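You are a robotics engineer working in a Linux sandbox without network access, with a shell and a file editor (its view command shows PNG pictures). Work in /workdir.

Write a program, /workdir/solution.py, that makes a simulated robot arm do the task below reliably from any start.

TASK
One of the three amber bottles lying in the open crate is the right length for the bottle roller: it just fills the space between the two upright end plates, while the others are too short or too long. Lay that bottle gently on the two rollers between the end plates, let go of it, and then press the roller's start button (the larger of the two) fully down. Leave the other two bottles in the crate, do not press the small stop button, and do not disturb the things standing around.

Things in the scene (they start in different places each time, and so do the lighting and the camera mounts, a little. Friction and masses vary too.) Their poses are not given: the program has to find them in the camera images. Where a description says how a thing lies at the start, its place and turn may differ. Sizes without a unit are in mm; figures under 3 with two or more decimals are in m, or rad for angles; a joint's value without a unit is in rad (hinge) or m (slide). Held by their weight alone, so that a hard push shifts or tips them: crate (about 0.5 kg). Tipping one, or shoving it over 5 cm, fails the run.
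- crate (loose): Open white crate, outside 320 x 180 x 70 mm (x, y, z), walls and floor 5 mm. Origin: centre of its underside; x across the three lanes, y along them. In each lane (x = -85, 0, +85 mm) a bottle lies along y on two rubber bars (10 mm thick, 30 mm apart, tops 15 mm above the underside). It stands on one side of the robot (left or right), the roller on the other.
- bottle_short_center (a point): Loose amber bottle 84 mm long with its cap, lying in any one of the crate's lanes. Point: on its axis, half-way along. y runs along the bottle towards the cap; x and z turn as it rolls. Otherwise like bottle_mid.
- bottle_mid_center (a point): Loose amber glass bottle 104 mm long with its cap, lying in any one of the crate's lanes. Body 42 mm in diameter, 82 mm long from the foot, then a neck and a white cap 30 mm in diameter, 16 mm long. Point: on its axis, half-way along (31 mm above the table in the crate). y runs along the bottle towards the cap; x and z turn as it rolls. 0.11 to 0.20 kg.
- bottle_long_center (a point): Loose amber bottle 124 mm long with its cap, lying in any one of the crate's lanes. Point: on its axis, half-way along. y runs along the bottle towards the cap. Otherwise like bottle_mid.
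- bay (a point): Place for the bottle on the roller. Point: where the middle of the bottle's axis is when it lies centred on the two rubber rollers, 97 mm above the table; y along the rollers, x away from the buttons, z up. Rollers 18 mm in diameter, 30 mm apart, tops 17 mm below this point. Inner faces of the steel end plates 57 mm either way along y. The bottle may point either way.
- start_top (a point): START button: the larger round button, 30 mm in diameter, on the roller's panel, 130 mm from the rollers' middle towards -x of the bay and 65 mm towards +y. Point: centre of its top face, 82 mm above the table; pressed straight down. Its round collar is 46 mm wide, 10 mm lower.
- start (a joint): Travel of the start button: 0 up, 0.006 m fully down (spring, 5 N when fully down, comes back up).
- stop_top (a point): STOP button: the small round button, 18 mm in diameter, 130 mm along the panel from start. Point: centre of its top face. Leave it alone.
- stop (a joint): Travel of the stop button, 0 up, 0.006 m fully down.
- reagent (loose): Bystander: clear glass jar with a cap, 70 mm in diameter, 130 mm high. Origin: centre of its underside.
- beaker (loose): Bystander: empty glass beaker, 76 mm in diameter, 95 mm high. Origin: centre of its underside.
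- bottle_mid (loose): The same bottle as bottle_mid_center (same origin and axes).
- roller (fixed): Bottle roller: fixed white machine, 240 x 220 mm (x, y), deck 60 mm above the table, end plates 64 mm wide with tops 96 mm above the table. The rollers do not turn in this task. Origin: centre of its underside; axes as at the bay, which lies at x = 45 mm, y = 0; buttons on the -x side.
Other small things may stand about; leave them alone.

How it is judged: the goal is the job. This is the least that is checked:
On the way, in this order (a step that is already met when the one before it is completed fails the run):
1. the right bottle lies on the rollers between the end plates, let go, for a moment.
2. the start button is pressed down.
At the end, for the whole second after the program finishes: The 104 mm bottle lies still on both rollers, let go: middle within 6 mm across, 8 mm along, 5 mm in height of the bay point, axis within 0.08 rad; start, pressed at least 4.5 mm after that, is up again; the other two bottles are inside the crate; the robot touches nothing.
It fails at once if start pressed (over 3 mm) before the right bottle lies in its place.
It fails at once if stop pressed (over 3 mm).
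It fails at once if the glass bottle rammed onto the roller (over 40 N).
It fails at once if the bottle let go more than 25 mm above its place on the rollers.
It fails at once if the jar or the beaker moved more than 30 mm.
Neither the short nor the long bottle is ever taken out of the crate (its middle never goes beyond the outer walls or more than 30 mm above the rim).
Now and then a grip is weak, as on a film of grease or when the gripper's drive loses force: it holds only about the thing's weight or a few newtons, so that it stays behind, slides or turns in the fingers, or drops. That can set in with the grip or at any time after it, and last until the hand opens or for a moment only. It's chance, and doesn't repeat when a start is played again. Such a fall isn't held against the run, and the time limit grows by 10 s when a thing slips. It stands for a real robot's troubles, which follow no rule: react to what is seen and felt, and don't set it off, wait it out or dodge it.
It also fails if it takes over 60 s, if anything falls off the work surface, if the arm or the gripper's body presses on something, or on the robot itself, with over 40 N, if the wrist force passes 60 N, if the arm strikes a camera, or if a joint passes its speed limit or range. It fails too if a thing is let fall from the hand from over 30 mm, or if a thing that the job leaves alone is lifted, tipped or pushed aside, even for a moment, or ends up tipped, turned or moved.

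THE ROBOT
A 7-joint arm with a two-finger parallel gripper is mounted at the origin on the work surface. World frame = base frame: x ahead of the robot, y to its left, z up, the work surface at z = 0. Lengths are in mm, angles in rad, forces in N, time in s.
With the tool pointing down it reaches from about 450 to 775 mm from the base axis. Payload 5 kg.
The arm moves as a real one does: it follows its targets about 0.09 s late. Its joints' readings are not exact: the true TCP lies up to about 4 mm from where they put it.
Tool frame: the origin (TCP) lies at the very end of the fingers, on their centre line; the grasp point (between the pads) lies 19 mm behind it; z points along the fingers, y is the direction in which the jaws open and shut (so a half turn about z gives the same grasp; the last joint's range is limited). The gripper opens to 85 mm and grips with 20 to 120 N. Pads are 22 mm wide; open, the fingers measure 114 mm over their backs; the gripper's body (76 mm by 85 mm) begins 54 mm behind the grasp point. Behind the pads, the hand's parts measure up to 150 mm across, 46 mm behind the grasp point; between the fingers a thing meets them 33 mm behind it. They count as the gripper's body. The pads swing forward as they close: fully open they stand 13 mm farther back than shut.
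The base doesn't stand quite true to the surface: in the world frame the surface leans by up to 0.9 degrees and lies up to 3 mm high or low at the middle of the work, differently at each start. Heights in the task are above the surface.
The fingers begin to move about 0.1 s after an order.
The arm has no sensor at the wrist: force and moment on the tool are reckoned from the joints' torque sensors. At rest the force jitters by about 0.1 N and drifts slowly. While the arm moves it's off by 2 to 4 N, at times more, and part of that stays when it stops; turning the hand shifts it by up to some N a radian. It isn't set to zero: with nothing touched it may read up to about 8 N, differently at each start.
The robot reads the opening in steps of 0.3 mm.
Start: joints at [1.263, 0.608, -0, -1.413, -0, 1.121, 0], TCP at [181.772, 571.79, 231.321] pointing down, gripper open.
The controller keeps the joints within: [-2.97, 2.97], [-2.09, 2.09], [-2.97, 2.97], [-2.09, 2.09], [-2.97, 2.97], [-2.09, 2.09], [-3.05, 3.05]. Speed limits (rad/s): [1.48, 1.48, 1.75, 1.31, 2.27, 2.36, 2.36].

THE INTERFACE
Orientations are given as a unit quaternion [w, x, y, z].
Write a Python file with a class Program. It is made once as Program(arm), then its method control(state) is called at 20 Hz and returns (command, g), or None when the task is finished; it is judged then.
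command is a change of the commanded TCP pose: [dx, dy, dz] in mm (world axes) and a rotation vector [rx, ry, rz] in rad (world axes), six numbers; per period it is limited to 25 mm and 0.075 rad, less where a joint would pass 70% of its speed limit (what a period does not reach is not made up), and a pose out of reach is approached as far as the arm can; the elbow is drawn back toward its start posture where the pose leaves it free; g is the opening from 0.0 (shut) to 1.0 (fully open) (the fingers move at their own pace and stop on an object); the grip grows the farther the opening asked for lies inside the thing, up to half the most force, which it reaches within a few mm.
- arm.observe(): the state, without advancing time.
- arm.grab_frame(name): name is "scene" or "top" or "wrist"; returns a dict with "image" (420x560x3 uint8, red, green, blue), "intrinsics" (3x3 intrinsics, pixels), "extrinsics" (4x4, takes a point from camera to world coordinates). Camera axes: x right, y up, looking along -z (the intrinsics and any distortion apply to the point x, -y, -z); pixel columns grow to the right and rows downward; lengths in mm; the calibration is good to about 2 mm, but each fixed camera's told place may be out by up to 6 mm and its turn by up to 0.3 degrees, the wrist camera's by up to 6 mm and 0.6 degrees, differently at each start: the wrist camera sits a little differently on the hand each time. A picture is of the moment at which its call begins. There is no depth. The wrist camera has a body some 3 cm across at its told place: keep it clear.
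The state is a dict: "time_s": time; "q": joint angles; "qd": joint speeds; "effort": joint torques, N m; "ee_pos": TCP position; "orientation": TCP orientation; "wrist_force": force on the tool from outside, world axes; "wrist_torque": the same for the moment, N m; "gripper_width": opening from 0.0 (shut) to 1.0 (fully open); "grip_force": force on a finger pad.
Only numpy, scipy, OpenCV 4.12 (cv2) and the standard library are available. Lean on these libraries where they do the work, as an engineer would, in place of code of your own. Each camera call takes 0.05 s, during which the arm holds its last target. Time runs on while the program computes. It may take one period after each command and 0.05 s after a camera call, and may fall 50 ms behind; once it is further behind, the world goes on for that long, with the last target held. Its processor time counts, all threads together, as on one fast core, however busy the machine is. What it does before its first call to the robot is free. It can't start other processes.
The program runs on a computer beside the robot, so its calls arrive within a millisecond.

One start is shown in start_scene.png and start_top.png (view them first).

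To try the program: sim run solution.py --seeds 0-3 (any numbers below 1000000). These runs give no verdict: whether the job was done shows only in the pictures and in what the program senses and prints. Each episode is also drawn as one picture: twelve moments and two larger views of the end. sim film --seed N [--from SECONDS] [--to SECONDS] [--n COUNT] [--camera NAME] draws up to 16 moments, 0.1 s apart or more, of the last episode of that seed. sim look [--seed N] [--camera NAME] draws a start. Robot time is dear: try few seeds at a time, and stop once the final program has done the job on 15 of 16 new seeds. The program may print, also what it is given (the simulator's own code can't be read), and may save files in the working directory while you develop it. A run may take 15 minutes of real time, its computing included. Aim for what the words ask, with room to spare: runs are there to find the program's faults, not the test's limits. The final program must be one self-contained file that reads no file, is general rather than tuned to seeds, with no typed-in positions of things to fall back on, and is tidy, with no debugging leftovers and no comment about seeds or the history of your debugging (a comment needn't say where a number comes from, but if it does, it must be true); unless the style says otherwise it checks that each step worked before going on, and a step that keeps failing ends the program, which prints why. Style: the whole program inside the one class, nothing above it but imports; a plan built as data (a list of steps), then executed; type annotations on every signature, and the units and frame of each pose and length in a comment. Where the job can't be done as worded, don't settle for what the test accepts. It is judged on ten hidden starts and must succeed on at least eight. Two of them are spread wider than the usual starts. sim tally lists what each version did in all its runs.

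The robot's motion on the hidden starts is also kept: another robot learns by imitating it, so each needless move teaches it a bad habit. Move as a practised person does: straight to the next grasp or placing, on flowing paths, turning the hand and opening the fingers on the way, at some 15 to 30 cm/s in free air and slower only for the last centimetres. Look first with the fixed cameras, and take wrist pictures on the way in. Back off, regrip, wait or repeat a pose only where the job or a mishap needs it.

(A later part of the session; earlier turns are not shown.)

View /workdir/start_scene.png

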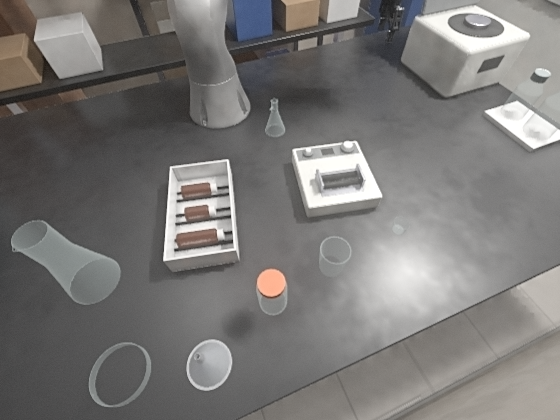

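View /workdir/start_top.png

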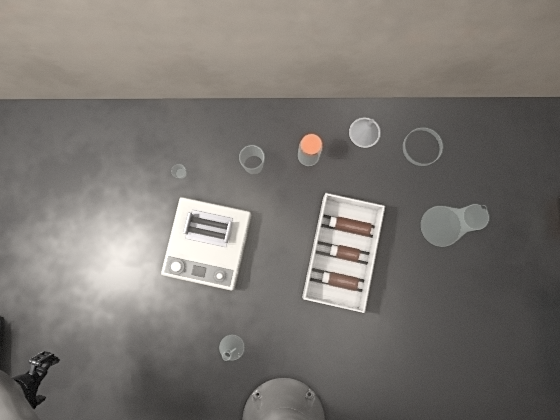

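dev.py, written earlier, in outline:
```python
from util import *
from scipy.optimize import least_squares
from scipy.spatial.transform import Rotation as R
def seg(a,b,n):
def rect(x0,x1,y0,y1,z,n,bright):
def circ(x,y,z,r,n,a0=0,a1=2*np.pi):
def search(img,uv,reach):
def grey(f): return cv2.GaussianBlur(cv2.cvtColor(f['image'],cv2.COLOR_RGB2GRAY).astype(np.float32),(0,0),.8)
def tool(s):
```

```bash
cd /workdir; cat > solution.py <<'E'
from collections.abc import Callable, Generator, Sequence
from itertools import product
from typing import Any

import cv2
import numpy as np
from scipy.optimize import least_squares
from scipy.spatial.transform import Rotation


class Program:
    """Lay the 104 mm bottle on the bottle roller, then press the start button.

    Lengths are in mm, angles in rad, forces in N and times in s.
    A pose is [x, y, z, yaw, pitch], in the world frame unless said otherwise; a positive
    pitch raises the thing's own x axis. The things' own frames all have z up:
      hand:   origin at the TCP, x towards the wrist camera, the jaws move along y;
      bottle: origin in its middle, x along its axis towards the cap;
      crate, roller: origin under the centre, axes as in the task description.
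    A step of the plan is a generator that yields once a control period, and raises
    RuntimeError when its check fails.
    """

    PERIOD = 0.05  # s
    MAX_FAILURES = 3  # of any one step
    JOINT_SPEEDS = np.array([1.48, 1.48, 1.75, 1.31, 2.27, 2.36, 2.36])  # rad/s

    TRAVEL_SPEED = 280.0  # mm/s
    LIFT_SPEED = 220.0  # mm/s
    NEAR_SPEED = 45.0  # mm/s, between the end plates
    TOUCH_SPEED = 8.0  # mm/s, where contact is expected
    ACCELERATION = 900.0  # mm/s^2
    TRAVEL_HEIGHT = 155.0  # mm, world z of the TCP: a held bottle clears the 130 mm jar

    FULL_OPENING = 85.0  # mm between the pads, as are the next four
    WIDE, NARROW, SQUEEZE, EMPTY = 68.0, 54.0, 28.0, 36.0
    FIRM_GRIP = 25.0  # N on a pad
    GRIP_ALONG = -8.0  # mm, bottle x of the grasp, near the centre of mass
    GRIP_DEPTH = 15.0  # mm, hand z of the held bottle's axis

    RADIUS = 21.0  # mm, of the bottle's body
    BODY_MIDDLE = -9.0  # mm, bottle x of the middle of the amber part
    BODY_RINGS = ((-52.0, 20.3), (-51.0, 20.7), (28.8, 20.7), (37.0, 15.0))  # mm, bottle x, radius
    CAP_RINGS = ((36.0, 15.0), (52.0, 15.0))  # mm, bottle x, radius
    LANE_HEIGHT = 31.0  # mm above the table, axis of a bottle in the crate
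    BAY = np.array([45.0, 0.0, 97.0])  # mm, roller frame
    START_TOP = np.array([-85.0, 65.0, 82.0])  # mm, roller frame
    START_TRAVEL = 6.0  # mm

    # Seen from above: (x, y, half size x, half size y, top z) in mm in the thing's own frame,
    # then a grey value. Later boxes cover earlier ones.
    ROLLER_BOXES = (
        (0, 0, 120, 110, 60, 225), (-85, 0, 25, 100, 61, 140), (-85, 0, 15, 20, 61, 90),
        (45, 0, 45, 62, 62, 170), (45, 0, 24, 57, 76, 70),
        (45, 60, 32, 4, 96, 170), (45, -60, 32, 4, 96, 170),
        (-85, 65, 14, 14, 82, 235), (-85, -65, 8, 8, 82, 235))
    CRATE_BOXES = (
        (0, 0, 160, 90, 70, 235), (0, 0, 155, 85, 5, 200),
        (-85, 0, 20, 85, 12, 110), (0, 0, 20, 85, 12, 110), (85, 0, 20, 85, 12, 110))
    OTHER_BOTTLE_BOXES = ((0, 0, 62, 21, 21, 100),)

    def __init__(self, arm: Any) -> None:
        cv2.setNumThreads(1)
        self.arm = arm
        # After a failure the step's remedy runs, and the plan goes on at "resume".
        self.plan: list[dict[str, Any]] = [
            dict(name="survey", run=self._survey, remedy=self._halt, resume="survey"),
            dict(name="reach", run=self._reach, remedy=self._search, resume="reach"),
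            dict(name="grip", run=self._grip, remedy=self._search, resume="reach"),
            dict(name="lift", run=self._lift, remedy=self._search, resume="reach"),
            dict(name="carry", run=self._carry, remedy=self._search, resume="reach"),
            dict(name="lay", run=self._lay, remedy=self._back_off, resume="carry"),
            dict(name="release", run=self._release, remedy=self._search, resume="reach"),
            dict(name="press", run=self._press, remedy=self._back_off, resume="press"),
            dict(name="withdraw", run=self._withdraw, remedy=self._halt, resume="withdraw"),
        ]
        self.runner = self._execute()
        self.roller_edges = self._roller_edges()
        self.pad_edges = self._pad_edges()

        self.roller = np.zeros(5)  # pose, world
        self.crate = np.zeros(5)  # pose, world
        self.bottle = np.zeros(5)  # pose where it last lay, world
        self.others: list[np.ndarray] = []  # poses of the two wrong bottles, world
        self.held = np.zeros(5)  # pose of the gripped bottle, hand frame
        self.mount = np.eye(4)  # told hand frame -> true hand frame, for the wrist camera, mm
        self.mount_match = 0.0  # share of the pads' outline that self.mount rests on

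        self.state = arm.observe()
        self.opening = self.FULL_OPENING  # mm
        self.sent = self._hand()  # commanded hand -> world, mm
        self.steps: list[tuple[float, np.ndarray]] = []  # latest commands, with their times
        self.clock = 0.0  # s along the planned path
        self.pace = 1.0  # s of the path per s
        # The path is a sum of overlapping strokes (start, duration, ramp, displacement) about
        # self.origin, in world cylinder coordinates [radius, azimuth, z, yaw, pitch].
        self.origin = self._to_cylinder(self._pose_of(self.sent))
        self.strokes: list[tuple[float, float, float, np.ndarray]] = []

    def control(self, state: dict[str, Any]) -> tuple[np.ndarray, float] | None:
        self.state = state
        try:
            next(self.runner)
        except StopIteration:
            return None
        return self._command(), self.opening / self.FULL_OPENING

    def _execute(self) -> Generator:
        names = [step["name"] for step in self.plan]
        failures = dict.fromkeys(names, 0)
        index = 0
        while index < len(self.plan):
            step = self.plan[index]
            try:
                yield from step["run"]()
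                index += 1
            except RuntimeError as problem:
                print(f"{self.state['time_s']:.1f} s: {step['name']} failed: {problem}")
                failures[step["name"]] += 1
                try:
                    if failures[step["name"]] > self.MAX_FAILURES:
                        raise RuntimeError(f"{step['name']} keeps failing") from problem
                    yield from step["remedy"]()
                except RuntimeError as reason:
                    print(f"giving up: {reason}")
                    yield from self._halt()
                    return
                index = names.index(step["resume"])
        print(f"{self.state['time_s']:.1f} s: the bottle lies on the rollers and start was pressed")

    # ------------------------------------------------------------------ steps

    def _survey(self) -> Generator:
        """Find the roller, the crate and the three bottles with a fixed camera."""
        for camera in ("top", "scene"):
            view = self._look(camera)
            roller, roller_match = self._match_boxes(view, self.ROLLER_BOXES, 60.0)
            crate, crate_match = self._match_boxes(view, self.CRATE_BOXES, 55.0)
            blobs = [(length, pose) for length, pose in self._amber_blobs(view, self.LANE_HEIGHT)
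                     if np.all(np.abs(self._local(crate, pose[:3])[:2]) < [125.0, 60.0])]
            if min(roller_match, crate_match) < 0.55 or len(blobs) != 3:
                continue
            lengths = np.array([length for length, _ in blobs])  # mm
            if np.diff(np.sort(lengths)).min() < 8.0:
                continue
            short, middle, long = (blobs[i][1] for i in np.argsort(lengths))
            self.roller, _ = self._fit(view, self.roller_edges, roller, [8, 8, 1, 0.06, 0.002],
                                       [(view["grey"], 3.0), (view["grey"], 1.5)])
            self.crate, self.others = crate, [short, long]
            self.bottle = self._towards_cap(view, middle)
            return
        yield
        raise RuntimeError("the roller, the crate and three bottles were not all seen")

    def _reach(self) -> Generator:
        """Swing over the bottle and down around it, steering by wrist pictures on the way."""
        self.opening = self.WIDE
        arrival = self._travel(self._choose_grasp()[0])
        self._rise_to(self.TRAVEL_HEIGHT, self.LIFT_SPEED / 2, finish=arrival - 0.1)
        yield from self._until(arrival - 0.4)
        if not self._sight_bottle(18.0):
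            yield from self._until(self._end())
            if not self._sight_bottle(30.0):
                raise RuntimeError("the bottle is not where it was expected")
        grasp, opening = self._choose_grasp()
        aligned = self._travel(grasp)
        self._rise_to(grasp[2], self.LIFT_SPEED, start=aligned - 0.4)
        while self.state["ee_pos"][2] > grasp[2] + 95.0:
            yield
        before = self.bottle
        if self._sight_bottle(8.0):
            if np.linalg.norm((self.bottle - before)[:2]) > 10.0:
                raise RuntimeError("the bottle is still moving")
            grasp, opening = self._choose_grasp()
            self._travel(grasp)
            self._rise_to(grasp[2], self.NEAR_SPEED)
        self.opening = opening
        free = self.state["wrist_force"]
        while self.clock < self._end():
            if np.linalg.norm(self.state["wrist_force"] - free) > 15.0:
                self._stop_at_contact()
                raise RuntimeError("the fingers met something on the way down")
            yield

    def _grip(self) -> Generator:
        """Close on the bottle and note how it sits in the hand."""
        self.opening = self.SQUEEZE
        deadline = self.clock + 0.8
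        while self.state["grip_force"] < self.FIRM_GRIP and self.clock < deadline:
            yield
        yield
        if self.state["grip_force"] < self.FIRM_GRIP or not self.EMPTY < self._width() < 47.0:
            raise RuntimeError("no firm grip on the bottle's body")
        self.held = self._pose_of(np.linalg.inv(self._hand()) @ self._matrix(self.bottle))
        self.held[[1, 3]] = 0.0, np.pi * round(self.held[3] / np.pi)
        self._sight_held(self._look("wrist"))

    def _lift(self) -> Generator:
        """Start lifting; if the bottle slips, put it back while it is still over its place."""
        gripped, floor = self.held, self.state["ee_pos"][2]  # hand frame; world z
        self._rise_to(self.TRAVEL_HEIGHT, self.LIFT_SPEED)
        while self.state["ee_pos"][2] < floor + 22.0:
            self._check_holding()
            yield
        self._sight_held(self._look("wrist"))
        slip = self.held - gripped
        if (np.linalg.norm(slip[:3]) < 4.0 and abs(slip[4]) < 0.1
                and self.state["grip_force"] > self.FIRM_GRIP):
            return
        yield from self._halt()
        self._sight_held(self._look("wrist"))
        slip = self.held - gripped
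        sag = -slip[2] + 45.0 * abs(np.sin(slip[4]))  # mm, of the bottle's lowest point
        self._rise_to(floor + sag + 5.0, self.LIFT_SPEED / 2)
        yield from self._until(self._end() - 0.1)
        yield from self._touch(floor, self.TOUCH_SPEED * 1.5, 3.5)
        raise RuntimeError("the grip is weak, so the bottle was put back")

    def _carry(self) -> Generator:
        """Bring the bottle over the bay, measuring both in the same wrist picture."""
        self._check_holding()
        clear = self._end() - 0.55
        arrival = self._travel(self._laying_pose(), start=clear)
        yield from self._until(max(arrival - 0.3, self.clock), self._check_holding)
        if not self._sight_bay(18.0):
            yield from self._until(self._end(), self._check_holding)
            self._sight_bay(24.0)

    def _lay(self) -> Generator:
        """Lower the bottle between the end plates until the rollers carry it."""
        target = self._laying_pose()
        aligned = self._travel(target)
        above = self._rise_to(target[2] + 26.0, self.LIFT_SPEED * 0.6, start=aligned - 0.35)
        yield from self._until(above - 0.2, self._check_holding)
        if not self._sight_bay(5.0):
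            raise RuntimeError("the roller was not recognised from above")
        target = self._laying_pose()
        aligned = self._travel(target)
        near = self._rise_to(target[2] + 4.5, self.NEAR_SPEED, start=aligned - 0.3)
        yield from self._until(aligned - 0.05, self._check_holding)
        free = self.state["wrist_force"][2]
        while self.clock < near - 0.1:
            self._check_holding()
            if self.state["wrist_force"][2] - free > 6.0:
                self._stop_at_contact()
                break
            yield
        else:
            yield from self._touch(target[2] - 5.0, self.TOUCH_SPEED, 3.0)
        if self.state["ee_pos"][2] > target[2] + 8.0:
            raise RuntimeError("the bottle touched down too high")

    def _release(self) -> Generator:
        """Let go, rise, and check on the way that the bottle lies in the bay."""
        self.bottle = self._pose_of(self._hand() @ self._matrix(self.held))
        self.opening = 60.0  # mm
        deadline = self.clock + 1.0
        while self._width() < 48.0:
            if self.clock > deadline:
                raise RuntimeError("the fingers did not open")
            yield
        bay = self._world(self.roller, self.BAY)
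        self._rise_to(bay[2] + 48.0, self.LIFT_SPEED)
        while self.state["ee_pos"][2] < bay[2] + 5.0:
            yield
        self.bottle[[2, 4]] = bay[2], 0.0
        seen, match = self._fit_bottle(self._look("wrist"), self.bottle,
                                       [6, 6, 8, 0.1, 0.15], {0: 8.0, 1: 8.0, 2: 8.0})
        offset = np.abs(self._local(self.roller, seen[:3]) - self.BAY)  # mm, roller frame
        skew = max(abs(np.cos(seen[3] - self.roller[3])), abs(seen[4]))  # rad
        if match < 0.5 or np.any(offset > [5.0, 7.0, 7.0]) or skew > 0.09:
            raise RuntimeError("the bottle does not lie in the bay")

    def _press(self) -> Generator:
        """Arch over to the start button, shutting the fingers, and push it to its stop."""
        top = self._world(self.roller, self.START_TOP)
        arrival = self._travel(np.r_[top, self._goal()[3], 0.0], start=self._end() - 0.25)
        self.opening = 60.0  # mm: stays open until the fingertips are above the bottle
        while self.state["ee_pos"][2] < top[2] + 40.0:
            yield
        self.opening = 0.0
        near = self._rise_to(top[2] + 3.0, self.LIFT_SPEED * 0.6, start=arrival - 0.4)
        yield from self._until(near - 0.1)
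        bottom = top[2] - self.START_TRAVEL  # mm, world z
        stopped = yield from self._touch(bottom - 5.0, self.TOUCH_SPEED, 9.0, memory=40)
        if not stopped or abs(self.state["ee_pos"][2] - bottom) > 4.0:
            raise RuntimeError("the button's stop was not felt at the expected depth")
        yield from self._until(self.clock + 0.1)

    def _withdraw(self) -> Generator:
        """Rise clear of the button."""
        height = self.state["ee_pos"][2] + 45.0  # mm, world z
        yield from self._until(self._rise_to(height, self.LIFT_SPEED) + 0.1)
        if self.state["ee_pos"][2] < height - 20.0:
            raise RuntimeError("the hand did not rise")

    # --------------------------------------------------------------- remedies

    def _halt(self) -> Generator:
        """Brake smoothly and drop the rest of the path."""
        ramp = 0.2  # s
        here = self._path(self.clock)
        velocity = (here - self._path(self.clock - 0.01)) / 0.01
        self.strokes = [(self.clock - ramp, 2 * ramp, ramp, velocity * ramp)]
        self.origin = here - velocity * ramp / 2
        yield from self._until(self.clock + ramp)

    def _back_off(self) -> Generator:
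        yield from self._halt()
        yield from self._until(self._rise_to(self.TRAVEL_HEIGHT, self.LIFT_SPEED) - 0.3)

    def _search(self) -> Generator:
        """Find the bottle again: from where the hand is, or else with the arm swung aside."""
        self.opening = self.WIDE
        yield from self._halt()
        yield from self._until(self._rise_to(max(self.TRAVEL_HEIGHT, self._goal()[2]),
                                             self.LIFT_SPEED))
        if self._find_bottle(("wrist", "scene", "top")):
            return
        aside = self._to_cylinder(self._goal())
        aside[[0, 1, 4]] = 520.0, np.copysign(0.95, aside[1]), 0.0
        self._rise_to(280.0, self.LIFT_SPEED)
        yield from self._until(self._travel(self._from_cylinder(aside), start=self.clock + 0.4))
        if not self._find_bottle(("top", "scene")):
            raise RuntimeError("the bottle cannot be found")

    # ---------------------------------------------------- grasping and laying

    def _width(self) -> float:
        """The opening between the pads, mm."""
        return self.state["gripper_width"] * self.FULL_OPENING

    def _check_holding(self) -> None:
        if self._width() < self.EMPTY:
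            raise RuntimeError("the bottle slipped out of the fingers")

    def _nearest_yaw(self, yaw: float, place: np.ndarray) -> float:
        """Of the hand's yaws along a line, the nearest one the last joint allows at place."""
        azimuth = np.arctan2(place[1], place[0])
        options = yaw + np.pi * np.arange(-3, 4)
        options = options[np.abs(options - azimuth) < 2.7]
        return float(options[np.argmin(np.abs(options - self._goal()[3]))])

    def _choose_grasp(self) -> tuple[np.ndarray, float]:
        """The hand's pose (world) and opening (mm) with the most room for the fingers."""
        yaw = self._nearest_yaw(self.bottle[3], self.bottle)
        slope = self.bottle[4] * np.cos(yaw - self.bottle[3])
        pitch = np.clip(slope, -0.4, 0.4) if abs(slope) > 0.1 else 0.0
        options = []
        for shift, depth, opening in product((0, 10, -10, 20, -20), (self.GRIP_DEPTH, 10.0),
                                             (self.WIDE, self.NARROW)):
            point = self._world(self.bottle, np.array([self.GRIP_ALONG + shift, 0.0, 0.0]))
            pose = np.r_[self._world(np.r_[point, yaw, pitch], np.array([0, 0, -depth])), yaw, pitch]
            # The fingers' and knuckles' undersides with a margin, hand frame, mm.
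            underside = np.array([(x, side * (opening / 2 + out), z)
                                  for x in (-14, -7, 0, 7, 14) for side in (-1, 1)
                                  for out, z in ((0, 3), (5, 3), (10, 3), (14, 18), (18, 25),
                                                 (24, 42), (30, 50), (36, 55))])
            points = self._world(pose, underside)
            room = float(np.min(points[:, 2] - self._ground(points)))  # mm
            if room > 1.0:
                return pose, opening
            options.append((room, pose, opening))
        room, pose, opening = options[int(np.argmax([option[0] for option in options]))]
        if room < -8.0:
            raise RuntimeError("there is no room for the fingers beside the bottle")
        return pose, opening

    def _laying_pose(self) -> np.ndarray:
        """The hand's pose (world) that puts the held bottle, level, into the bay."""
        bay = self._world(self.roller, self.BAY)
        yaw = self._nearest_yaw(self.roller[3] + np.pi / 2, bay)
        tilt = self.held[4] * np.cos(self.held[3])
        pitch = -np.clip(tilt, -0.6, 0.6) if abs(tilt) > 0.04 else 0.0
        return np.r_[self._world(np.r_[bay, yaw, pitch], -self.held[:3]), yaw, pitch]

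    def _ground(self, points: np.ndarray) -> np.ndarray:
        """World z (mm) of the top of the known things under world points."""
        height = np.zeros(len(points))
        things = [(self.crate, self.CRATE_BOXES), (self.roller, self.ROLLER_BOXES)]
        for pose, boxes in things + [(other, self.OTHER_BOTTLE_BOXES) for other in self.others]:
            local = self._local(pose, points)
            for x, y, half_x, half_y, top, _ in boxes:
                inside = (np.abs(local[:, 0] - x) < half_x) & (np.abs(local[:, 1] - y) < half_y)
                height[inside] = pose[2] + top
        return height

    # ----------------------------------------------------------------- motion

    def _path(self, time: float) -> np.ndarray:
        """The planned hand pose at a time on self.clock, in world cylinder coordinates."""
        pose = self.origin.copy()
        for start, duration, ramp, displacement in self.strokes:
            since = np.maximum(time - start - np.array([0.0, duration - ramp]), 0.0)
            rising = np.minimum(since, ramp)
            covered = since - rising / 2 - ramp / (2 * np.pi) * np.sin(np.pi * rising / ramp)
            pose += displacement * (covered[0] - covered[1]) / (duration - ramp)
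        return pose

    def _end(self) -> float:
        """The time on self.clock at which the planned path ends."""
        return max([self.clock] + [start + duration for start, duration, _, _ in self.strokes])

    def _goal(self) -> np.ndarray:
        """The hand's pose (world) at the end of the planned path."""
        return self._from_cylinder(self._path(self._end()))

    def _add_stroke(self, displacement: np.ndarray, length: float, speed: float,
                    start: float = 0.0, finish: float | None = None) -> float:
        """Add a stroke of length mm at up to speed mm/s to the path; return its end time."""
        ramp = max(0.15, min(np.pi * speed / (2 * self.ACCELERATION),
                             np.sqrt(np.pi * length / (2 * self.ACCELERATION))))
        duration = max(length / speed, ramp) + ramp
        start = max(self.clock, start if finish is None else finish - duration)
        self.strokes.append((start, duration, ramp, displacement))
        return start + duration

    def _travel(self, pose: np.ndarray, start: float = 0.0) -> float:
        """Steer to pose (world) in all but height; return when the hand will be there."""
        goal = self._path(self._end())
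        change = (self._to_cylinder(pose) - goal) * [1, 1, 0, 1, 1]
        length = max(np.hypot(1.3 * change[0], change[1] * (goal[0] + change[0] / 2)),
                     280.0 * abs(change[3]), 500.0 * abs(change[4]))  # mm, turns as mm
        self._add_stroke(change, length, self.TRAVEL_SPEED, start)
        return max(begin + duration for begin, duration, _, moved in self.strokes
                   if moved is change or moved[[0, 1, 3, 4]].any())

    def _rise_to(self, height: float, speed: float, start: float = 0.0,
                 finish: float | None = None) -> float:
        """Steer up or down to a world z (mm) at speed mm/s; return when the stroke ends."""
        change = height - self._goal()[2]
        return self._add_stroke(np.array([0, 0, change, 0, 0]), abs(change), speed, start, finish)

    def _until(self, time: float, check: Callable[[], None] | None = None) -> Generator:
        while self.clock < time:
            if check:
                check()
            yield

    def _touch(self, lowest: float, speed: float, force: float,
               memory: int = 6) -> Generator[None, None, bool]:
        """Creep down, to world z lowest (mm) at most, until the upward force has risen by force
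        (N) over its low level in the last memory periods. Tells whether it did."""
        end = self._rise_to(lowest, speed)
        recent = [self.state["wrist_force"][2]]
        while self.clock < end + 0.1:
            yield
            felt = self.state["wrist_force"][2]
            if felt - np.median(recent[-memory:][:5]) > force:
                self._stop_at_contact()
                return True
            recent.append(felt)
        return False

    def _stop_at_contact(self) -> None:
        """Hold the height the hand has now, taking back what it has yet to follow."""
        self.origin = self._path(self.clock)
        self.origin[2] = self.state["ee_pos"][2]
        self.strokes = []

    def _command(self) -> np.ndarray:
        """The next change of pose, world axes, mm and rad."""
        load = np.max(np.abs(self.state["qd"]) / self.JOINT_SPEEDS)
        self.pace += 0.4 * (np.clip(1.0 - 5.0 * (load - 0.52), 0.4, 1.0) - self.pace)
        self.clock += self.PERIOD * self.pace

        # The arm trails its target by the latest commands; any more was cut by the controller.
        now = self.state["time_s"]
        trailing = sum((np.interp(now - time, [0.05, 0.1, 0.15, 0.2, 0.25], [.92, .46, .15, .04, 0])
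                        * step for time, step in self.steps), np.zeros(6))
        cut = self._difference(self._hand(), self.sent) - trailing
        if np.linalg.norm(cut[:3]) < 2.5 and np.linalg.norm(cut[3:]) < 0.02:
            cut[:] = 0.0

        target = self._matrix(self._from_cylinder(self._path(self.clock)))
        step = self._difference(self.sent, target) + 0.5 * cut
        self.sent, self.steps = target, self.steps[-4:] + [(now, step)]
        return step

    # --------------------------------------------------------------- geometry

    def _hand(self) -> np.ndarray:
        """The measured hand -> world transform, mm."""
        matrix = np.eye(4)
        tool = Rotation.from_quat(self.state["orientation"], scalar_first=True)
        matrix[:3, :3] = tool.as_matrix() * [1, -1, -1]
        matrix[:3, 3] = self.state["ee_pos"]
        return matrix

    @staticmethod
    def _matrix(pose: np.ndarray) -> np.ndarray:
        """The 4 x 4 transform (mm) of a pose, or of each in a stack of poses."""
        matrix = np.zeros(pose.shape[:-1] + (4, 4))
        matrix[..., :3, :3] = Rotation.from_euler("ZY", pose[..., 3:] * [1, -1]).as_matrix()
        matrix[..., :3, 3], matrix[..., 3, 3] = pose[..., :3], 1.0
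        return matrix

    @staticmethod
    def _pose_of(matrix: np.ndarray) -> np.ndarray:
        x, y, z = matrix[:3, 0]
        return np.r_[matrix[:3, 3], np.arctan2(y, x), np.arctan2(z, np.hypot(x, y))]

    @staticmethod
    def _difference(start: np.ndarray, end: np.ndarray) -> np.ndarray:
        """Shift (mm) and rotation vector, world axes, from one transform to another."""
        turn = Rotation.from_matrix(end[:3, :3] @ start[:3, :3].T).as_rotvec()
        return np.r_[end[:3, 3] - start[:3, 3], turn]

    @staticmethod
    def _to_cylinder(pose: np.ndarray) -> np.ndarray:
        return np.r_[np.hypot(pose[0], pose[1]), np.arctan2(pose[1], pose[0]), pose[2:]]

    @staticmethod
    def _from_cylinder(pose: np.ndarray) -> np.ndarray:
        return np.r_[pose[0] * np.cos(pose[1]), pose[0] * np.sin(pose[1]), pose[2:]]

    def _world(self, pose: np.ndarray, points: np.ndarray) -> np.ndarray:
        """Points (mm) from a thing's own frame to the frame its pose is given in."""
        return points @ self._matrix(pose)[:3, :3].T + pose[:3]

    def _local(self, pose: np.ndarray, points: np.ndarray) -> np.ndarray:
        """Points (mm) from the frame a pose is given in to the thing's own frame."""
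        return (points - pose[:3]) @ self._matrix(pose)[:3, :3]

    @staticmethod
    def _project(view: dict[str, Any], points: np.ndarray) -> np.ndarray:
        """Pixels of points (mm) given in the view's frame."""
        camera, lens = view["camera"], view["lens"]
        seen = (points - camera[:3, 3]) @ (camera[:3, :3] * [1, -1, -1])
        return seen[..., :2] / np.maximum(seen[..., 2:], 1.0) * np.diag(lens)[:2] + lens[:2, 2]

    @staticmethod
    def _cast(view: dict[str, Any], pixels: np.ndarray, height: float) -> np.ndarray:
        """World points (mm) where the pixels' rays reach a world z."""
        camera, lens = view["camera"], view["lens"]
        flat = (pixels - lens[:2, 2]) / np.diag(lens)[:2]
        rays = np.c_[flat, np.ones(len(flat))] @ (camera[:3, :3] * [1, -1, -1]).T
        return camera[:3, 3] + rays * (height - camera[2, 3]) / np.minimum(rays[:, 2:], -1e-3)

    # ------------------------------------------------------------ edge models
    # An edge model is N x 2 x 3, mm, in the thing's own frame: a point on an edge and a second
    # point a little farther along it, with the brighter side on the left as the camera sees it.

    @staticmethod
    def _polyline(corners: Sequence[Sequence[float]], count: int) -> np.ndarray:
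        ends = np.array(corners, float)
        shares = np.linspace(0.08, 0.92, count)[:, None, None] + np.array([[0.0], [0.01]])
        return np.vstack([a + (b - a) * shares for a, b in zip(ends, ends[1:])])

    def _roller_edges(self) -> np.ndarray:
        def rectangle(x: float, half_x: float, half_y: float, z: float, count: int) -> np.ndarray:
            return self._polyline([(x + a * half_x, b * half_y, z) for a, b in
                                   ((-1, -1), (1, -1), (1, 1), (-1, 1), (-1, -1))], count)

        deck = rectangle(0, 120, 110, 55.5, 14)  # its edges are rounded
        panel = rectangle(-85, 24.8, 99.8, 60.5, 12)
        display = rectangle(-85, 15, 20, 60.5, 5)
        tray = rectangle(45, 45, 62, 62.4, 8)[np.r_[8:16, 24:32]]
        return np.vstack([deck, np.vstack([panel, display, tray])[:, ::-1]])

    def _pad_edges(self) -> np.ndarray:
        """The pads' outline as the wrist camera sees it at the WIDE opening, hand frame."""
        corners = np.array([(10, 42.1, 21), (10, 42.1, 7.1), (10, 34.6, 7.1), (-10, 34.6, 7.1),
                            (-10, 34.6, 28)])
        return np.vstack([self._polyline(corners, 7),
                          self._polyline(corners[::-1] * [1, -1, 1], 7)])

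    @staticmethod
    def _ring_points(rings: Sequence[tuple[float, float]]) -> np.ndarray:
        angles = np.linspace(0, 2 * np.pi, 40, endpoint=False)
        return np.vstack([np.c_[np.full(40, x), radius * np.cos(angles), radius * np.sin(angles)]
                          for x, radius in rings])

    def _outline(self, view: dict[str, Any], pose: np.ndarray,
                 rings: Sequence[tuple[float, float]], count: int) -> np.ndarray:
        """Edge model of the outline of a convex part of the bottle."""
        points = self._ring_points(rings)
        pixels = self._project(view, self._world(pose, points)).astype(np.float32)
        hull = cv2.convexHull(pixels, clockwise=True, returnPoints=False)[:, 0]
        hull = np.r_[hull, hull[0]]
        along = np.r_[0, np.cumsum(np.linalg.norm(np.diff(pixels[hull], axis=0), axis=1))]
        stations = np.linspace(0, along[-1], count, endpoint=False)[:, None] + [0.0, 0.3]
        return np.stack([np.interp(stations, along, axis) for axis in points[hull].T], -1)

    def _bottle_edges(self, view: dict[str, Any], pose: np.ndarray, with_cap: bool) -> np.ndarray:
        """Edge model of the amber part, and of the cap if wanted."""
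        cap_x, cap_radius = self.CAP_RINGS[0]
        body = self._outline(view, pose, self.BODY_RINGS, 80)
        eye = self._local(pose, view["camera"][:3, 3])
        angles = np.arctan2(eye[1], eye[2]) + np.linspace(-0.8, 0.8, 12)[:, None] + [0.0, 0.02]
        rim = np.stack([np.full_like(angles, cap_x), cap_radius * np.sin(angles),
                        cap_radius * np.cos(angles)], -1)
        parts = [body[body[:, 0, 0] < cap_x - 2.0], rim]
        if with_cap:
            cap = self._outline(view, pose, self.CAP_RINGS, 30)
            parts.append(cap[cap[:, 0, 0] > cap_x + 3.0])
        return np.vstack(parts)

    # ------------------------------------------------------------- perception

    def _look(self, name: str) -> dict[str, Any]:
        """A view: a picture's channels, its lens and its camera -> world transform (mm)."""
        self.state = self.arm.observe()
        frame = self.arm.grab_frame(name)
        colour = cv2.GaussianBlur(frame["image"].astype(np.float32), (5, 5), 0.7)
        grey = cv2.cvtColor(colour, cv2.COLOR_RGB2GRAY)
        amber = cv2.transform(colour, np.array([[1.0, -0.5, -0.5]]))
        amber -= grey * np.median(amber[::8, ::8] / (grey[::8, ::8] + 1.0))  # the light's tint
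        view = dict(colour=colour, grey=grey, amber=amber, lens=np.asarray(frame["intrinsics"]),
                    camera=np.asarray(frame["extrinsics"]), hidden=np.zeros(grey.shape, np.uint8))
        if name == "wrist":
            view["hand"] = self._hand()
            view["told"] = np.linalg.inv(view["hand"]) @ view["camera"]  # camera -> hand
            view["camera"] = view["hand"] @ self.mount @ view["told"]
            self._hide_hand(view)
        return view

    def _from_hand(self, view: dict[str, Any]) -> dict[str, Any]:
        """A wrist view with its camera given in the hand frame."""
        return dict(view, camera=self.mount @ view["told"])

    def _hide(self, view: dict[str, Any], points: np.ndarray) -> None:
        """Mark the pixels covered by a convex thing with these corners (mm, the view's frame)."""
        hull = cv2.convexHull(self._project(view, points).astype(np.int32))
        cv2.fillConvexPoly(view["hidden"], hull, 1)

    def _hide_hand(self, view: dict[str, Any]) -> None:
        gap = self._width() / 2  # mm, hand y of a pad's face
        tip = max(0.0, 0.4 * gap - 7.5)  # mm, hand z of its tip
        finger = [(11, gap + 2, tip), (11, gap + 9, tip), (12, gap + 20, tip + 36),
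                  (12, gap + 2, tip + 36)]
        knuckle = [(19, gap - 2, tip + 48), (14, gap + 40, tip + 44), (19, 8, 90), (14, 80, 90)]
        palm = [(13, 0, 78), (13, 70, 78), (35, 0, 115), (35, 70, 115)]
        for part, side in product((finger, knuckle, palm), (-1, 1)):
            corners = np.array(part) * [1, side, 1]
            self._hide(self._from_hand(view), np.vstack([corners, corners * [-1, 1, 1]]))

    def _visible(self, view: dict[str, Any], pixels: np.ndarray) -> np.ndarray:
        rows, columns = view["hidden"].shape
        u, v = np.round(pixels).astype(int).T
        inside = (u > 3) & (u < columns - 4) & (v > 3) & (v < rows - 4)
        return inside & (view["hidden"][v.clip(0, rows - 1), u.clip(0, columns - 1)] == 0)

    @staticmethod
    def _sample(image: np.ndarray, pixels: np.ndarray) -> np.ndarray:
        return cv2.remap(image, pixels.astype(np.float32), None, cv2.INTER_LINEAR,
                         borderMode=cv2.BORDER_REPLICATE)

    def _edge_pixels(self, view: dict[str, Any], edges: np.ndarray,
                     pose: np.ndarray) -> tuple[np.ndarray, np.ndarray, np.ndarray]:
        """The visible edge points (mm, own frame), their pixels and normals to the bright side."""
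        pixels = self._project(view, self._world(pose, edges))
        along = pixels[:, 1] - pixels[:, 0]
        normals = along[:, ::-1] * [1, -1] / (np.linalg.norm(along, axis=1, keepdims=True) + 1e-9)
        visible = self._visible(view, pixels[:, 0])
        return edges[visible, 0], pixels[visible, 0], normals[visible]

    def _scan(self, view: dict[str, Any], image: np.ndarray, edges: np.ndarray, pose: np.ndarray,
              spans: dict[int, float], spacing: float) -> np.ndarray:
        """The pose that meets most edges, on a grid of spacing mm reaching spans[i] either way
        along the pose's entry i."""
        points, _, normals = self._edge_pixels(view, edges[::2], pose)
        if len(points) < 5:
            return pose
        axes = []
        for entry in range(5):
            step = spacing * (1.0, 1.0, 1.5, 0.05, 0.1)[entry]
            count = round(spans.get(entry, 0.0) / step)
            axes.append(step * np.arange(-count, count + 1))
        poses = pose + np.stack(np.meshgrid(*axes), -1).reshape(-1, 5)
        placed = points @ self._matrix(poses)[:, :3, :3].transpose(0, 2, 1) + poses[:, None, :3]
        pixels = self._project(view, placed)
        contrast = (self._sample(image, pixels + spacing * 1.3 * normals)
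                    - self._sample(image, pixels - spacing * 1.3 * normals))
        return poses[np.argmax(np.tanh(contrast / 25.0).sum(1))]

    def _fit(self, view: dict[str, Any], edges: np.ndarray, pose: np.ndarray,
             spread: Sequence[float], rounds: Sequence[tuple[np.ndarray, float]],
             prior: np.ndarray | None = None) -> tuple[np.ndarray, float]:
        """Pull an edge model onto the picture. Each round names a channel and how many pixels to
        search; spread is how far (mm, rad) the pose may be expected to lie from the prior.
        Returns the pose and the share of the visible edge that was found."""
        prior = pose if prior is None else prior
        spread, match = np.array(spread, float), 0.0
        for image, reach in rounds:
            points, pixels, normals = self._edge_pixels(view, edges, pose)
            if len(points) < 0.3 * len(edges):
                return pose, 0.0
            offsets = np.arange(-reach - 1.0, reach + 1.01, 0.5)
            profile = self._sample(image, pixels[:, None] + offsets[:, None] * normals[:, None])
            slope = profile[:, 2:] - profile[:, :-2]
            if slope.ndim == 3:
                slope = np.linalg.norm(slope, axis=2) / 1.7
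            peak = slope[:, 1:-1].argmax(1)
            before, best, after = (slope[np.arange(len(peak)), peak + k] for k in range(3))
            found = (best > 2.5) & (best >= np.maximum(before, after))
            curve = np.minimum(before - 2 * best + after, -1e-6)
            shift = np.where(found, offsets[peak + 2] + 0.25 * (before - after) / curve, 0.0)

            # Linear in the pose within a round; the unknowns are scaled by the spread.
            moved = [self._project(view, self._world(pose + nudge, points))
                     for nudge in np.diag(spread * 0.01)]
            effect = np.einsum("knd,nd->nk", np.array(moved) - pixels, normals) / 0.01
            system = np.vstack([effect[found], 0.7 * np.eye(5)])
            wanted = np.r_[shift[found], 0.7 * (prior - pose) / spread]

            def misfit(change: np.ndarray) -> np.ndarray:
                return system @ change - wanted

            def jacobian(_: np.ndarray) -> np.ndarray:
                return system

            result = least_squares(misfit, np.linalg.lstsq(system, wanted)[0], jacobian,
                                   loss="soft_l1", f_scale=reach / 4, max_nfev=8)
            pose = pose + result.x * spread
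            match = np.sum(np.abs(result.fun[:-5]) < 1.0) / len(points)
        return pose, float(match)

    def _fit_bottle(self, view: dict[str, Any], guess: np.ndarray, spread: Sequence[float],
                    spans: dict[int, float]) -> tuple[np.ndarray, float]:
        """The bottle's pose in the view's frame and the share of its outline that was found."""
        amber, colour = view["amber"], view["colour"]
        pose = self._scan(view, amber, self._bottle_edges(view, guess, False), guess, spans, 2.5)
        pose, amber_match = self._fit(view, self._bottle_edges(view, pose, False), pose, spread,
                                      [(amber, 8.0), (amber, 4.0)], guess)
        pose, match = self._fit(view, self._bottle_edges(view, pose, True), pose, spread,
                                [(colour, 2.5), (colour, 2.0)], guess)
        return pose, match if amber_match > 0.35 else 0.0

    def _reversed(self, pose: np.ndarray) -> np.ndarray:
        """The pose of a bottle with its amber part in the same place and the cap at the other end."""
        middle = self._world(pose, np.array([2 * self.BODY_MIDDLE, 0.0, 0.0]))
        return np.r_[middle, pose[3] + np.pi, -pose[4]]

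    def _towards_cap(self, view: dict[str, Any], amber_part: np.ndarray) -> np.ndarray:
        """The bottle's pose (world) from that of its amber part: the cap is the brighter end."""
        pose = np.r_[self._world(amber_part, np.array([-self.BODY_MIDDLE, 0, 0])), amber_part[3:]]
        cap = np.array([[(x, y, 10.0) for x in (41, 44, 47) for y in (-9, -4, 0, 4, 9)]])  # mm
        options = [pose, self._reversed(pose)]
        light = [self._sample(view["grey"], self._project(view, self._world(option, cap))).mean()
                 for option in options]
        return options[int(np.argmax(light))]

    def _sight_bottle(self, span: float) -> bool:
        """Correct the lying bottle's pose by up to about span mm from a wrist picture."""
        view = self._look("wrist")
        self._calibrate(view)
        best, best_match = self.bottle, 0.0
        for guess in (self.bottle, self._reversed(self.bottle)):
            pose, match = self._fit_bottle(view, guess, [span, span, span / 2, 0.1, 0.1],
                                           {0: span, 1: span})
            if match > best_match:
                best, best_match = pose, match
            if match > 0.8:
                break
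        if best_match > 0.55:
            self.bottle = best
        return best_match > 0.55

    def _calibrate(self, view: dict[str, Any]) -> None:
        """Find how the wrist camera really sits from where it sees the pads."""
        if abs(self._width() - self.WIDE) > 0.5:
            return
        told = dict(view, camera=view["told"], hidden=np.zeros_like(view["hidden"]))
        pose = self._scan(told, told["grey"], self.pad_edges, np.zeros(5),
                          {0: 8.0, 1: 7.0, 2: 7.0}, 1.2)
        pose, match = self._fit(told, self.pad_edges, pose, [4, 4, 4, 0.006, 0.002],
                                [(told["grey"], 3.0), (told["grey"], 1.5)], np.zeros(5))
        if match > max(0.55, self.mount_match):
            self.mount, self.mount_match = np.linalg.inv(self._matrix(pose)), match
            view["camera"] = view["hand"] @ self.mount @ view["told"]

    def _sight_held(self, view: dict[str, Any]) -> None:
        """Update how the bottle sits in the hand from a wrist view."""
        view = self._from_hand(view)
        pose, match = self._fit_bottle(view, self.held, [6, 1, 4, 0.01, 0.1], {0: 5.0})
        if match < 0.7:
            far, far_match = self._fit_bottle(view, self.held, [20, 1, 10, 0.01, 0.5],
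                                              {0: 25.0, 2: 15.0, 4: 0.75})
            if far_match > match:
                pose, match = far, far_match
        if match > 0.45:
            self.held = pose

    def _sight_bay(self, span: float) -> bool:
        """Update the held bottle's pose and, by up to about span mm, the roller's."""
        view = self._look("wrist")
        self._sight_held(view)
        shape = self._ring_points(self.BODY_RINGS + self.CAP_RINGS) * 1.08
        self._hide(self._from_hand(view), self._world(self.held, shape))
        grey = view["grey"]
        pose = self._scan(view, grey, self.roller_edges, self.roller, {0: span, 1: span}, 2.0)
        pose, match = self._fit(view, self.roller_edges, pose, [10, 10, 5, 0.03, 0.01],
                                [(grey, 6.0), (grey, 3.0), (grey, 2.0)], self.roller * [1, 1, 1, 1, 0])
        if match > 0.5:
            self.roller = pose
        return match > 0.5

    def _find_bottle(self, cameras: Sequence[str]) -> bool:
        """Look for the right bottle anywhere on the table."""
        for camera in cameras:
            view = self._look(camera)
            search = dict(view, hidden=view["hidden"].copy())
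            for other in self.others:
                self._hide(search, self._world(other, self._ring_points(((-54, 23), (54, 23)))))
            best, best_match = self.bottle, 0.0
            for height in (25.0, 90.0):  # mm, world z of an axis on the table or on the roller
                for length, part in self._amber_blobs(search, height):
                    rest = self._ground(part[None, :3])[0] + self.RADIUS  # mm, world z
                    if abs(rest - height) > 40.0 or not 62.0 < length < 105.0:
                        continue
                    part[:3] = self._cast(view, self._project(view, part[None, :3]), rest)[0]
                    spread = [10, 10, 15, 0.2, 0.3] if camera == "wrist" else [8, 8, 2, 0.1, 0.02]
                    pose, match = self._fit_bottle(view, self._towards_cap(view, part), spread,
                                                   {0: 8.0, 1: 8.0})
                    apart = min(np.linalg.norm((pose - other)[:2]) for other in self.others)
                    if match > best_match and apart > 30.0 and 380.0 < np.hypot(*pose[:2]) < 790.0:
                        best, best_match = pose, match
            if best_match > 0.55:
                self.bottle = best
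                return True
        return False

    def _amber_blobs(self, view: dict[str, Any], height: float) -> list[tuple[float, np.ndarray]]:
        """Length (mm) and pose (world) of each bottle-like amber patch, taken to lie at a world z."""
        mask = ((view["amber"] > 16.0) & (view["hidden"] == 0)).astype(np.uint8)
        count, labels, stats, _ = cv2.connectedComponentsWithStats(mask)
        blobs = []
        for label in np.nonzero(stats[1:count, cv2.CC_STAT_AREA] > 80)[0] + 1:
            v, u = np.nonzero(labels == label)
            strong = view["amber"][v, u] > 0.5 * np.percentile(view["amber"][v, u], 80)
            points = self._cast(view, np.c_[u, v][strong], height)
            variances, directions = np.linalg.eigh(np.cov(points[:, :2].T))
            width, length = np.sqrt(12.0 * np.abs(variances))  # mm
            if 25.0 < width < 60.0 and 50.0 < length < 130.0 and length > 1.15 * width:
                yaw = np.arctan2(directions[1, 1], directions[0, 1])
                blobs.append((float(length), np.r_[points.mean(0), yaw, 0.0]))
        return blobs

    def _match_boxes(self, view: dict[str, Any], boxes: Sequence[Sequence[float]],
                     height: float) -> tuple[np.ndarray, float]:
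        """Pose (world) and correlation of a thing in a map of the reachable table at a world z."""
        cell = 6.0  # mm
        x, y = np.meshgrid(np.arange(100, 1000, cell), np.arange(-700, 700, cell), indexing="ij")
        table = self._sample(view["grey"], self._project(view, np.dstack([x, y, 0 * x + height])))
        half_x, half_y = int(boxes[0][2] / cell) + 4, int(boxes[0][3] / cell) + 4  # cells
        size = max(half_x, half_y)
        grid = np.dstack([*np.mgrid[-size:size + 1, -size:size + 1], np.zeros((2 * size + 1,) * 2)])
        best, best_match = np.zeros(5), -1.0
        for yaw in np.radians(np.arange(-180, 180, 5)):
            local = self._local(np.array([0, 0, 0, yaw, 0]), grid * cell)
            template = np.full(grid.shape[:2], 90, np.float32)
            for box_x, box_y, reach_x, reach_y, _, grey in boxes:
                template[(np.abs(local[..., 0] - box_x) < reach_x)
                         & (np.abs(local[..., 1] - box_y) < reach_y)] = grey
            scores = cv2.matchTemplate(table, template, cv2.TM_CCOEFF_NORMED)
            _, match, _, (column, row) = cv2.minMaxLoc(scores)
            if match > best_match:
                centre = row + size, column + size
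                best, best_match = np.array([x[centre], y[centre], 0.0, yaw, 0.0]), match
        return best, best_match
E
cat > off.py <<'E'
from dev import *
import time,importlib,solution
class Arm:
    def __init__(s,st): s.s=st;s.f={}
    def observe(s): return s.s
    def grab_frame(s,n): return s.f[n]
E
cat > t1.py <<'E'
from off import *
for i in range(16):
    d=load(i);a=Arm(d['state']);a.f=d;p=solution.Program(a)
    for cam in ('top','scene'):
        t=time.time();v=p._look(cam);r=p._match_boxes(v,p.ROLLER_BOXES,60.);c=p._match_boxes(v,p.CRATE_BOXES,55.);B=p._amber_blobs(v,31.)
        print(i,cam,r[0],round(r[1],2),c[0],round(c[1],2),[(round(l),p._local(c[0],b[:3])[:2].round().tolist()) for l,b in B],round(time.time()-t,2))
    list(p._survey());print('    ',p.roller,p.bottle,p._choose_grasp())
E
python3 t1.py
```

```text
0 top [ 562.   -166.      0.      0.09    0.  ] 0.9 [562.   140.     0.    -0.26   0.  ] 0.78 [(87, [87.0, -12.0]), (66, [2.0, -5.0]), (107, [-84.0, -5.0])] 0.07
0 scene [ 556.   -166.      0.      0.09    0.  ] 0.88 [628.   350.     0.    -0.79   0.  ] 0.46 [(102, [15.0, -253.0]), (61, [91.0, -209.0]), (82, [171.0, -173.0])] 0.07
     [ 564.79 -165.66    0.46    0.11    0.  ] [645.36 114.74  31.     1.33   0.  ] (array([643.45, 106.97,  16.  ,   1.33,   0.  ]), 54.0)
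1 top [544. 248.   0.   0.   0.] 0.87 [ 598.   -172.      0.     -2.88    0.  ] 0.8 [(106, [-84.0, 16.0]), (129, [177.0, 666.0]), (86, [0.0, 11.0]), (66, [84.0, -1.0])] 0.07
1 scene [550.   236.     0.    -0.09   0.  ] 0.67 [ 556.   -190.      0.     -2.88    0.  ] 0.47 [(65, [36.0, 1.0]), (84, [-50.0, 14.0]), (104, [-135.0, 20.0])] 0.07
     [542.   245.66  -0.11  -0.05  -0.  ] [ 598.4  -173.69   31.      1.81    0.  ] (array([ 600.27, -181.47,   16.  ,    1.81,    0.  ]), 68.0)
2 top [ 556.   -178.      0.     -0.26    0.  ] 0.91 [544.   212.     0.    -0.17   0.  ] 0.71 [(129, [249.0, -1062.0]), (107, [86.0, -17.0]), (67, [1.0, -13.0]), (86, [-84.0, -8.0])] 0.07
2 scene [ 556.   -178.      0.     -0.26    0.  ] 0.86 [568.   206.     0.    -0.26   0.  ] 0.52 [(96, [-818.0, -219.0]), (87, [-119.0, -15.0]), (65, [-33.0, -14.0]), (107, [52.0, -8.0])] 0.07
     [ 556.68 -180.69   -0.03   -0.22    0.  ] [461.39 227.6   31.     1.37   0.  ] (array([459.82, 219.75,  16.  ,   1.37,   0.  ]), 68.0)
3 top [526.   176.     0.    -0.17   0.  ] 0.9 [ 580.   -154.      0.     -3.14    0.  ] 0.75 [(87, [-88.0, 5.0]), (106, [-3.0, 8.0]), (67, [81.0, 17.0])] 0.07
3 scene [532.   176.     0.    -0.17   0.  ] 0.8 [ 610.   -148.      0.     -3.14    0.  ] 0.63 [(99, [846.0, 661.0]), (64, [108.0, 17.0]), (105, [24.0, 7.0]), (85, [-60.0, 4.0])] 0.07
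     [524.28 174.43   0.28  -0.17   0.  ] [ 667.15 -149.79   31.      1.63    0.  ] (array([ 667.63, -157.78,   16.  ,    1.63,    0.  ]), 54.0)
4 top [ 544.   -208.      0.     -0.17    0.  ] 0.91 [580.   146.     0.    -0.17   0.  ] 0.77 [(85, [87.0, -19.0]), (65, [4.0, 0.0]), (105, [-81.0, 3.0])] 0.07
4 scene [ 538.   -214.      0.     -0.17    0.  ] 0.66 [ 388.   -184.      0.     -0.09    0.  ] 0.47 [(105, [72.0, 359.0]), (65, [160.0, 350.0]), (86, [245.0, 322.0])] 0.07
     [ 546.37 -209.57    0.02   -0.17   -0.  ] [664.72 120.82  31.     1.36   0.  ] (array([663.04, 113.  ,  16.  ,   1.36,   0.  ]), 54.0)
5 top [562.   224.     0.    -0.26   0.  ] 0.87 [ 502.   -280.      0.     -0.09    0.  ] 0.78 [(129, [146.0, -578.0]), (64, [87.0, -8.0]), (105, [3.0, -1.0]), (85, [-81.0, -4.0])] 0.07
5 scene [556.   224.     0.    -0.17   0.  ] 0.77 [ 538.   -286.      0.     -0.09    0.  ] 0.56 [(82, [-868.0, 411.0]), (91, [-783.0, -334.0]), (68, [-753.0, -584.0]), (85, [-114.0, -5.0]), (107, [-30.0, -1.0]), (66, [56.0, -8.0])] 0.07
     [560.52 224.76  -0.15  -0.23  -0.  ] [ 421.74 -267.96   31.      1.46    0.  ] (array([ 420.83, -275.91,   16.  ,    1.46,    0.  ]), 68.0)
6 top [ 568.   -190.      0.     -0.09    0.  ] 0.92 [532.   194.     0.    -0.09   0.  ] 0.82 [(128, [165.0, -1062.0]), (107, [87.0, 2.0]), (67, [2.0, -1.0]), (87, [-83.0, -19.0])] 0.07
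6 scene [ 568.   -190.      0.     -0.09    0.  ] 0.74 [484.   212.     0.    -0.09   0.  ] 0.53 [(87, [-782.0, -79.0]), (83, [-680.0, -1077.0]), (90, [-36.0, -27.0]), (71, [50.0, -9.0]), (111, [137.0, -7.0])] 0.07
     [ 569.06 -192.14    0.3    -0.08   -0.  ] [447.91 191.78  31.     1.51   0.  ] (array([447.42, 183.8 ,  16.  ,   1.51,   0.  ]), 68.0)
7 top [550.   230.     0.     0.17   0.  ] 0.93 [ 580.   -244.      0.     -0.17    0.  ] 0.72 [(85, [86.0, -5.0]), (105, [1.0, -10.0]), (66, [-83.0, -18.0])] 0.07
7 scene [550.   236.     0.     0.17   0.  ] 0.78 [ 598.   -244.      0.     -0.17    0.  ] 0.67 [(92, [-1030.0, 707.0]), (88, [-775.0, -556.0]), (59, [-750.0, -679.0]), (66, [-104.0, -18.0]), (107, [-19.0, -11.0]), (86, [66.0, -6.0])] 0.07
     [549.24 229.57   0.41   0.16   0.  ] [ 664.95 -254.57   31.      1.46    0.  ] (array([ 664.03, -262.52,   16.  ,    1.46,    0.  ]), 54.0)
8 top [ 562.   -214.      0.     -0.09    0.  ] 0.89 [598.   188.     0.    -2.97   0.  ] 0.76 [(108, [-84.0, 6.0]), (129, [184.0, 1060.0]), (67, [1.0, -1.0]), (87, [86.0, 8.0])] 0.07
8 scene [ 568.   -208.      0.     -0.09    0.  ] 0.74 [ 592.   -262.      0.     -1.66    0.  ] 0.48 [(88, [-67.0, -886.0]), (90, [491.0, -831.0]), (93, [-417.0, -108.0]), (74, [-448.0, -27.0]), (111, [-463.0, 56.0])] 0.07
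     [ 564.07 -211.5     0.45   -0.07   -0.  ] [513.46 174.37  31.     1.71   0.  ] (array([514.54, 166.44,  16.  ,   1.71,   0.  ]), 54.0)
9 top [574.   188.     0.     0.17   0.  ] 0.86 [ 496.   -190.      0.     -2.97    0.  ] 0.79 [(108, [-85.0, 21.0]), (67, [-1.0, 4.0]), (87, [85.0, 11.0])] 0.07
9 scene [562.   188.     0.     0.17   0.  ] 0.72 [ 442.   -196.      0.     -3.05    0.  ] 0.57 [(100, [702.0, -463.0]), (93, [778.0, 412.0]), (79, [787.0, 545.0]), (86, [43.0, 14.0]), (66, [-42.0, -1.0]), (107, [-129.0, 10.0])] 0.07
     [571.46 185.72  -0.1    0.21  -0.  ] [ 412.92 -206.97   31.      1.71    0.  ] (array([ 414.  , -214.9 ,   16.  ,    1.71,    0.  ]), 54.0)
10 top [ 544.   -226.      0.      0.17    0.  ] 0.92 [514.    92.     0.    -0.17   0.  ] 0.82 [(128, [249.0, -941.0]), (86, [82.0, -15.0]), (66, [-3.0, -1.0]), (106, [-88.0, -1.0])] 0.07
10 scene [ 550.   -226.      0.      0.17    0.  ] 0.89 [ 580.  -268.     0.    -1.4    0. ] 0.47 [(74, [362.0, -937.0]), (105, [-402.0, -88.0]), (64, [-372.0, -7.0]), (85, [-328.0, 71.0])] 0.07
     [ 545.34 -228.31   -0.17    0.17   -0.  ] [593.76  71.4   31.     1.39   0.  ] (array([592.31,  63.53,  16.  ,   1.39,   0.  ]), 68.0)
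11 top [ 520.   -166.      0.     -0.17    0.  ] 0.92 [502.   116.     0.    -0.26   0.  ] 0.78 [(65, [85.0, -2.0]), (85, [1.0, -18.0]), (106, [-84.0, -16.0])] 0.07
11 scene [ 526.   -172.      0.     -0.17    0.  ] 0.69 [ 538.   -226.      0.     -1.75    0.  ] 0.47 [(104, [-321.0, -175.0]), (85, [-311.0, -89.0]), (64, [-319.0, -4.0])] 0.07
     [ 520.81 -165.97   -0.09   -0.18   -0.  ] [500.49 107.09  31.     1.33   0.  ] (array([498.58,  99.33,  16.  ,   1.33,   0.  ]), 68.0)
12 top [532.   236.     0.    -0.17   0.  ] 0.9 [ 514.   -262.      0.     -0.17    0.  ] 0.69 [(129, [193.0, -592.0]), (105, [89.0, -13.0]), (66, [4.0, -11.0]), (85, [-81.0, -20.0])] 0.07
12 scene [538.   230.     0.    -0.17   0.  ] 0.79 [ 544.   -268.      0.     -0.17    0.  ] 0.62 [(125, [-1254.0, -95.0]), (89, [-946.0, 853.0]), (83, [-905.0, 624.0]), (122, [-862.0, 330.0]), (62, [-812.0, 18.0]), (78, [-111.0, -24.0]), (66, [-24.0, -14.0]), (106, [60.0, -18.0])] 0.07
     [533.75 238.42  -0.09  -0.2   -0.  ] [ 432.4  -258.57   31.      1.41    0.  ] (array([ 431.14, -266.47,   16.  ,    1.41,    0.  ]), 68.0)
13 top [568.   230.     0.    -0.26   0.  ] 0.79 [ 538.   -268.      0.     -0.09    0.  ] 0.81 [(103, [87.0, -9.0]), (83, [2.0, -6.0]), (63, [-83.0, -14.0])] 0.07
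13 scene [562.   230.     0.    -0.26   0.  ] 0.85 [ 484.   -268.      0.     -0.09    0.  ] 0.57 [(80, [-783.0, 84.0]), (66, [-38.0, -12.0]), (86, [48.0, -4.0]), (109, [134.0, -6.0])] 0.07
     [568.47 232.25   0.1   -0.25   0.  ] [ 540.85 -265.08   31.      1.47    0.  ] (array([ 540.06, -273.04,   16.  ,    1.47,    0.  ]), 68.0)
14 top [556.   194.     0.     0.09   0.  ] 0.89 [ 514.   -130.      0.     -2.97    0.  ] 0.77 [(125, [40.0, 754.0]), (65, [-84.0, -0.0]), (86, [1.0, 12.0]), (106, [86.0, 6.0])] 0.07
14 scene [562.   188.     0.     0.09   0.  ] 0.78 [ 538.   -124.      0.     -2.97    0.  ] 0.69 [(90, [905.0, 520.0]), (104, [111.0, 8.0]), (84, [26.0, 14.0]), (64, [-59.0, 2.0])] 0.07
     [558.1  193.3    0.07   0.11   0.  ] [ 513.45 -133.57   31.      1.76    0.  ] (array([ 514.94, -141.43,   16.  ,    1.76,    0.  ]), 68.0)
15 top [ 550.   -226.      0.     -0.09    0.  ] 0.84 [490.   194.     0.    -0.26   0.  ] 0.77 [(103, [89.0, -4.0]), (63, [4.0, -17.0]), (82, [-82.0, -5.0])] 0.07
15 scene [ 556.   -226.      0.     -0.09    0.  ] 0.84 [526.   182.     0.    -0.26   0.  ] 0.62 [(74, [-775.0, -188.0]), (86, [-118.0, -6.0]), (66, [-32.0, -19.0]), (106, [52.0, -6.0])] 0.07
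     [ 547.95 -225.73   -5.42   -0.08    0.  ] [411.79 219.33  31.     1.34   0.  ] (array([409.97, 211.54,  16.  ,   1.34,   0.  ]), 68.0)
```

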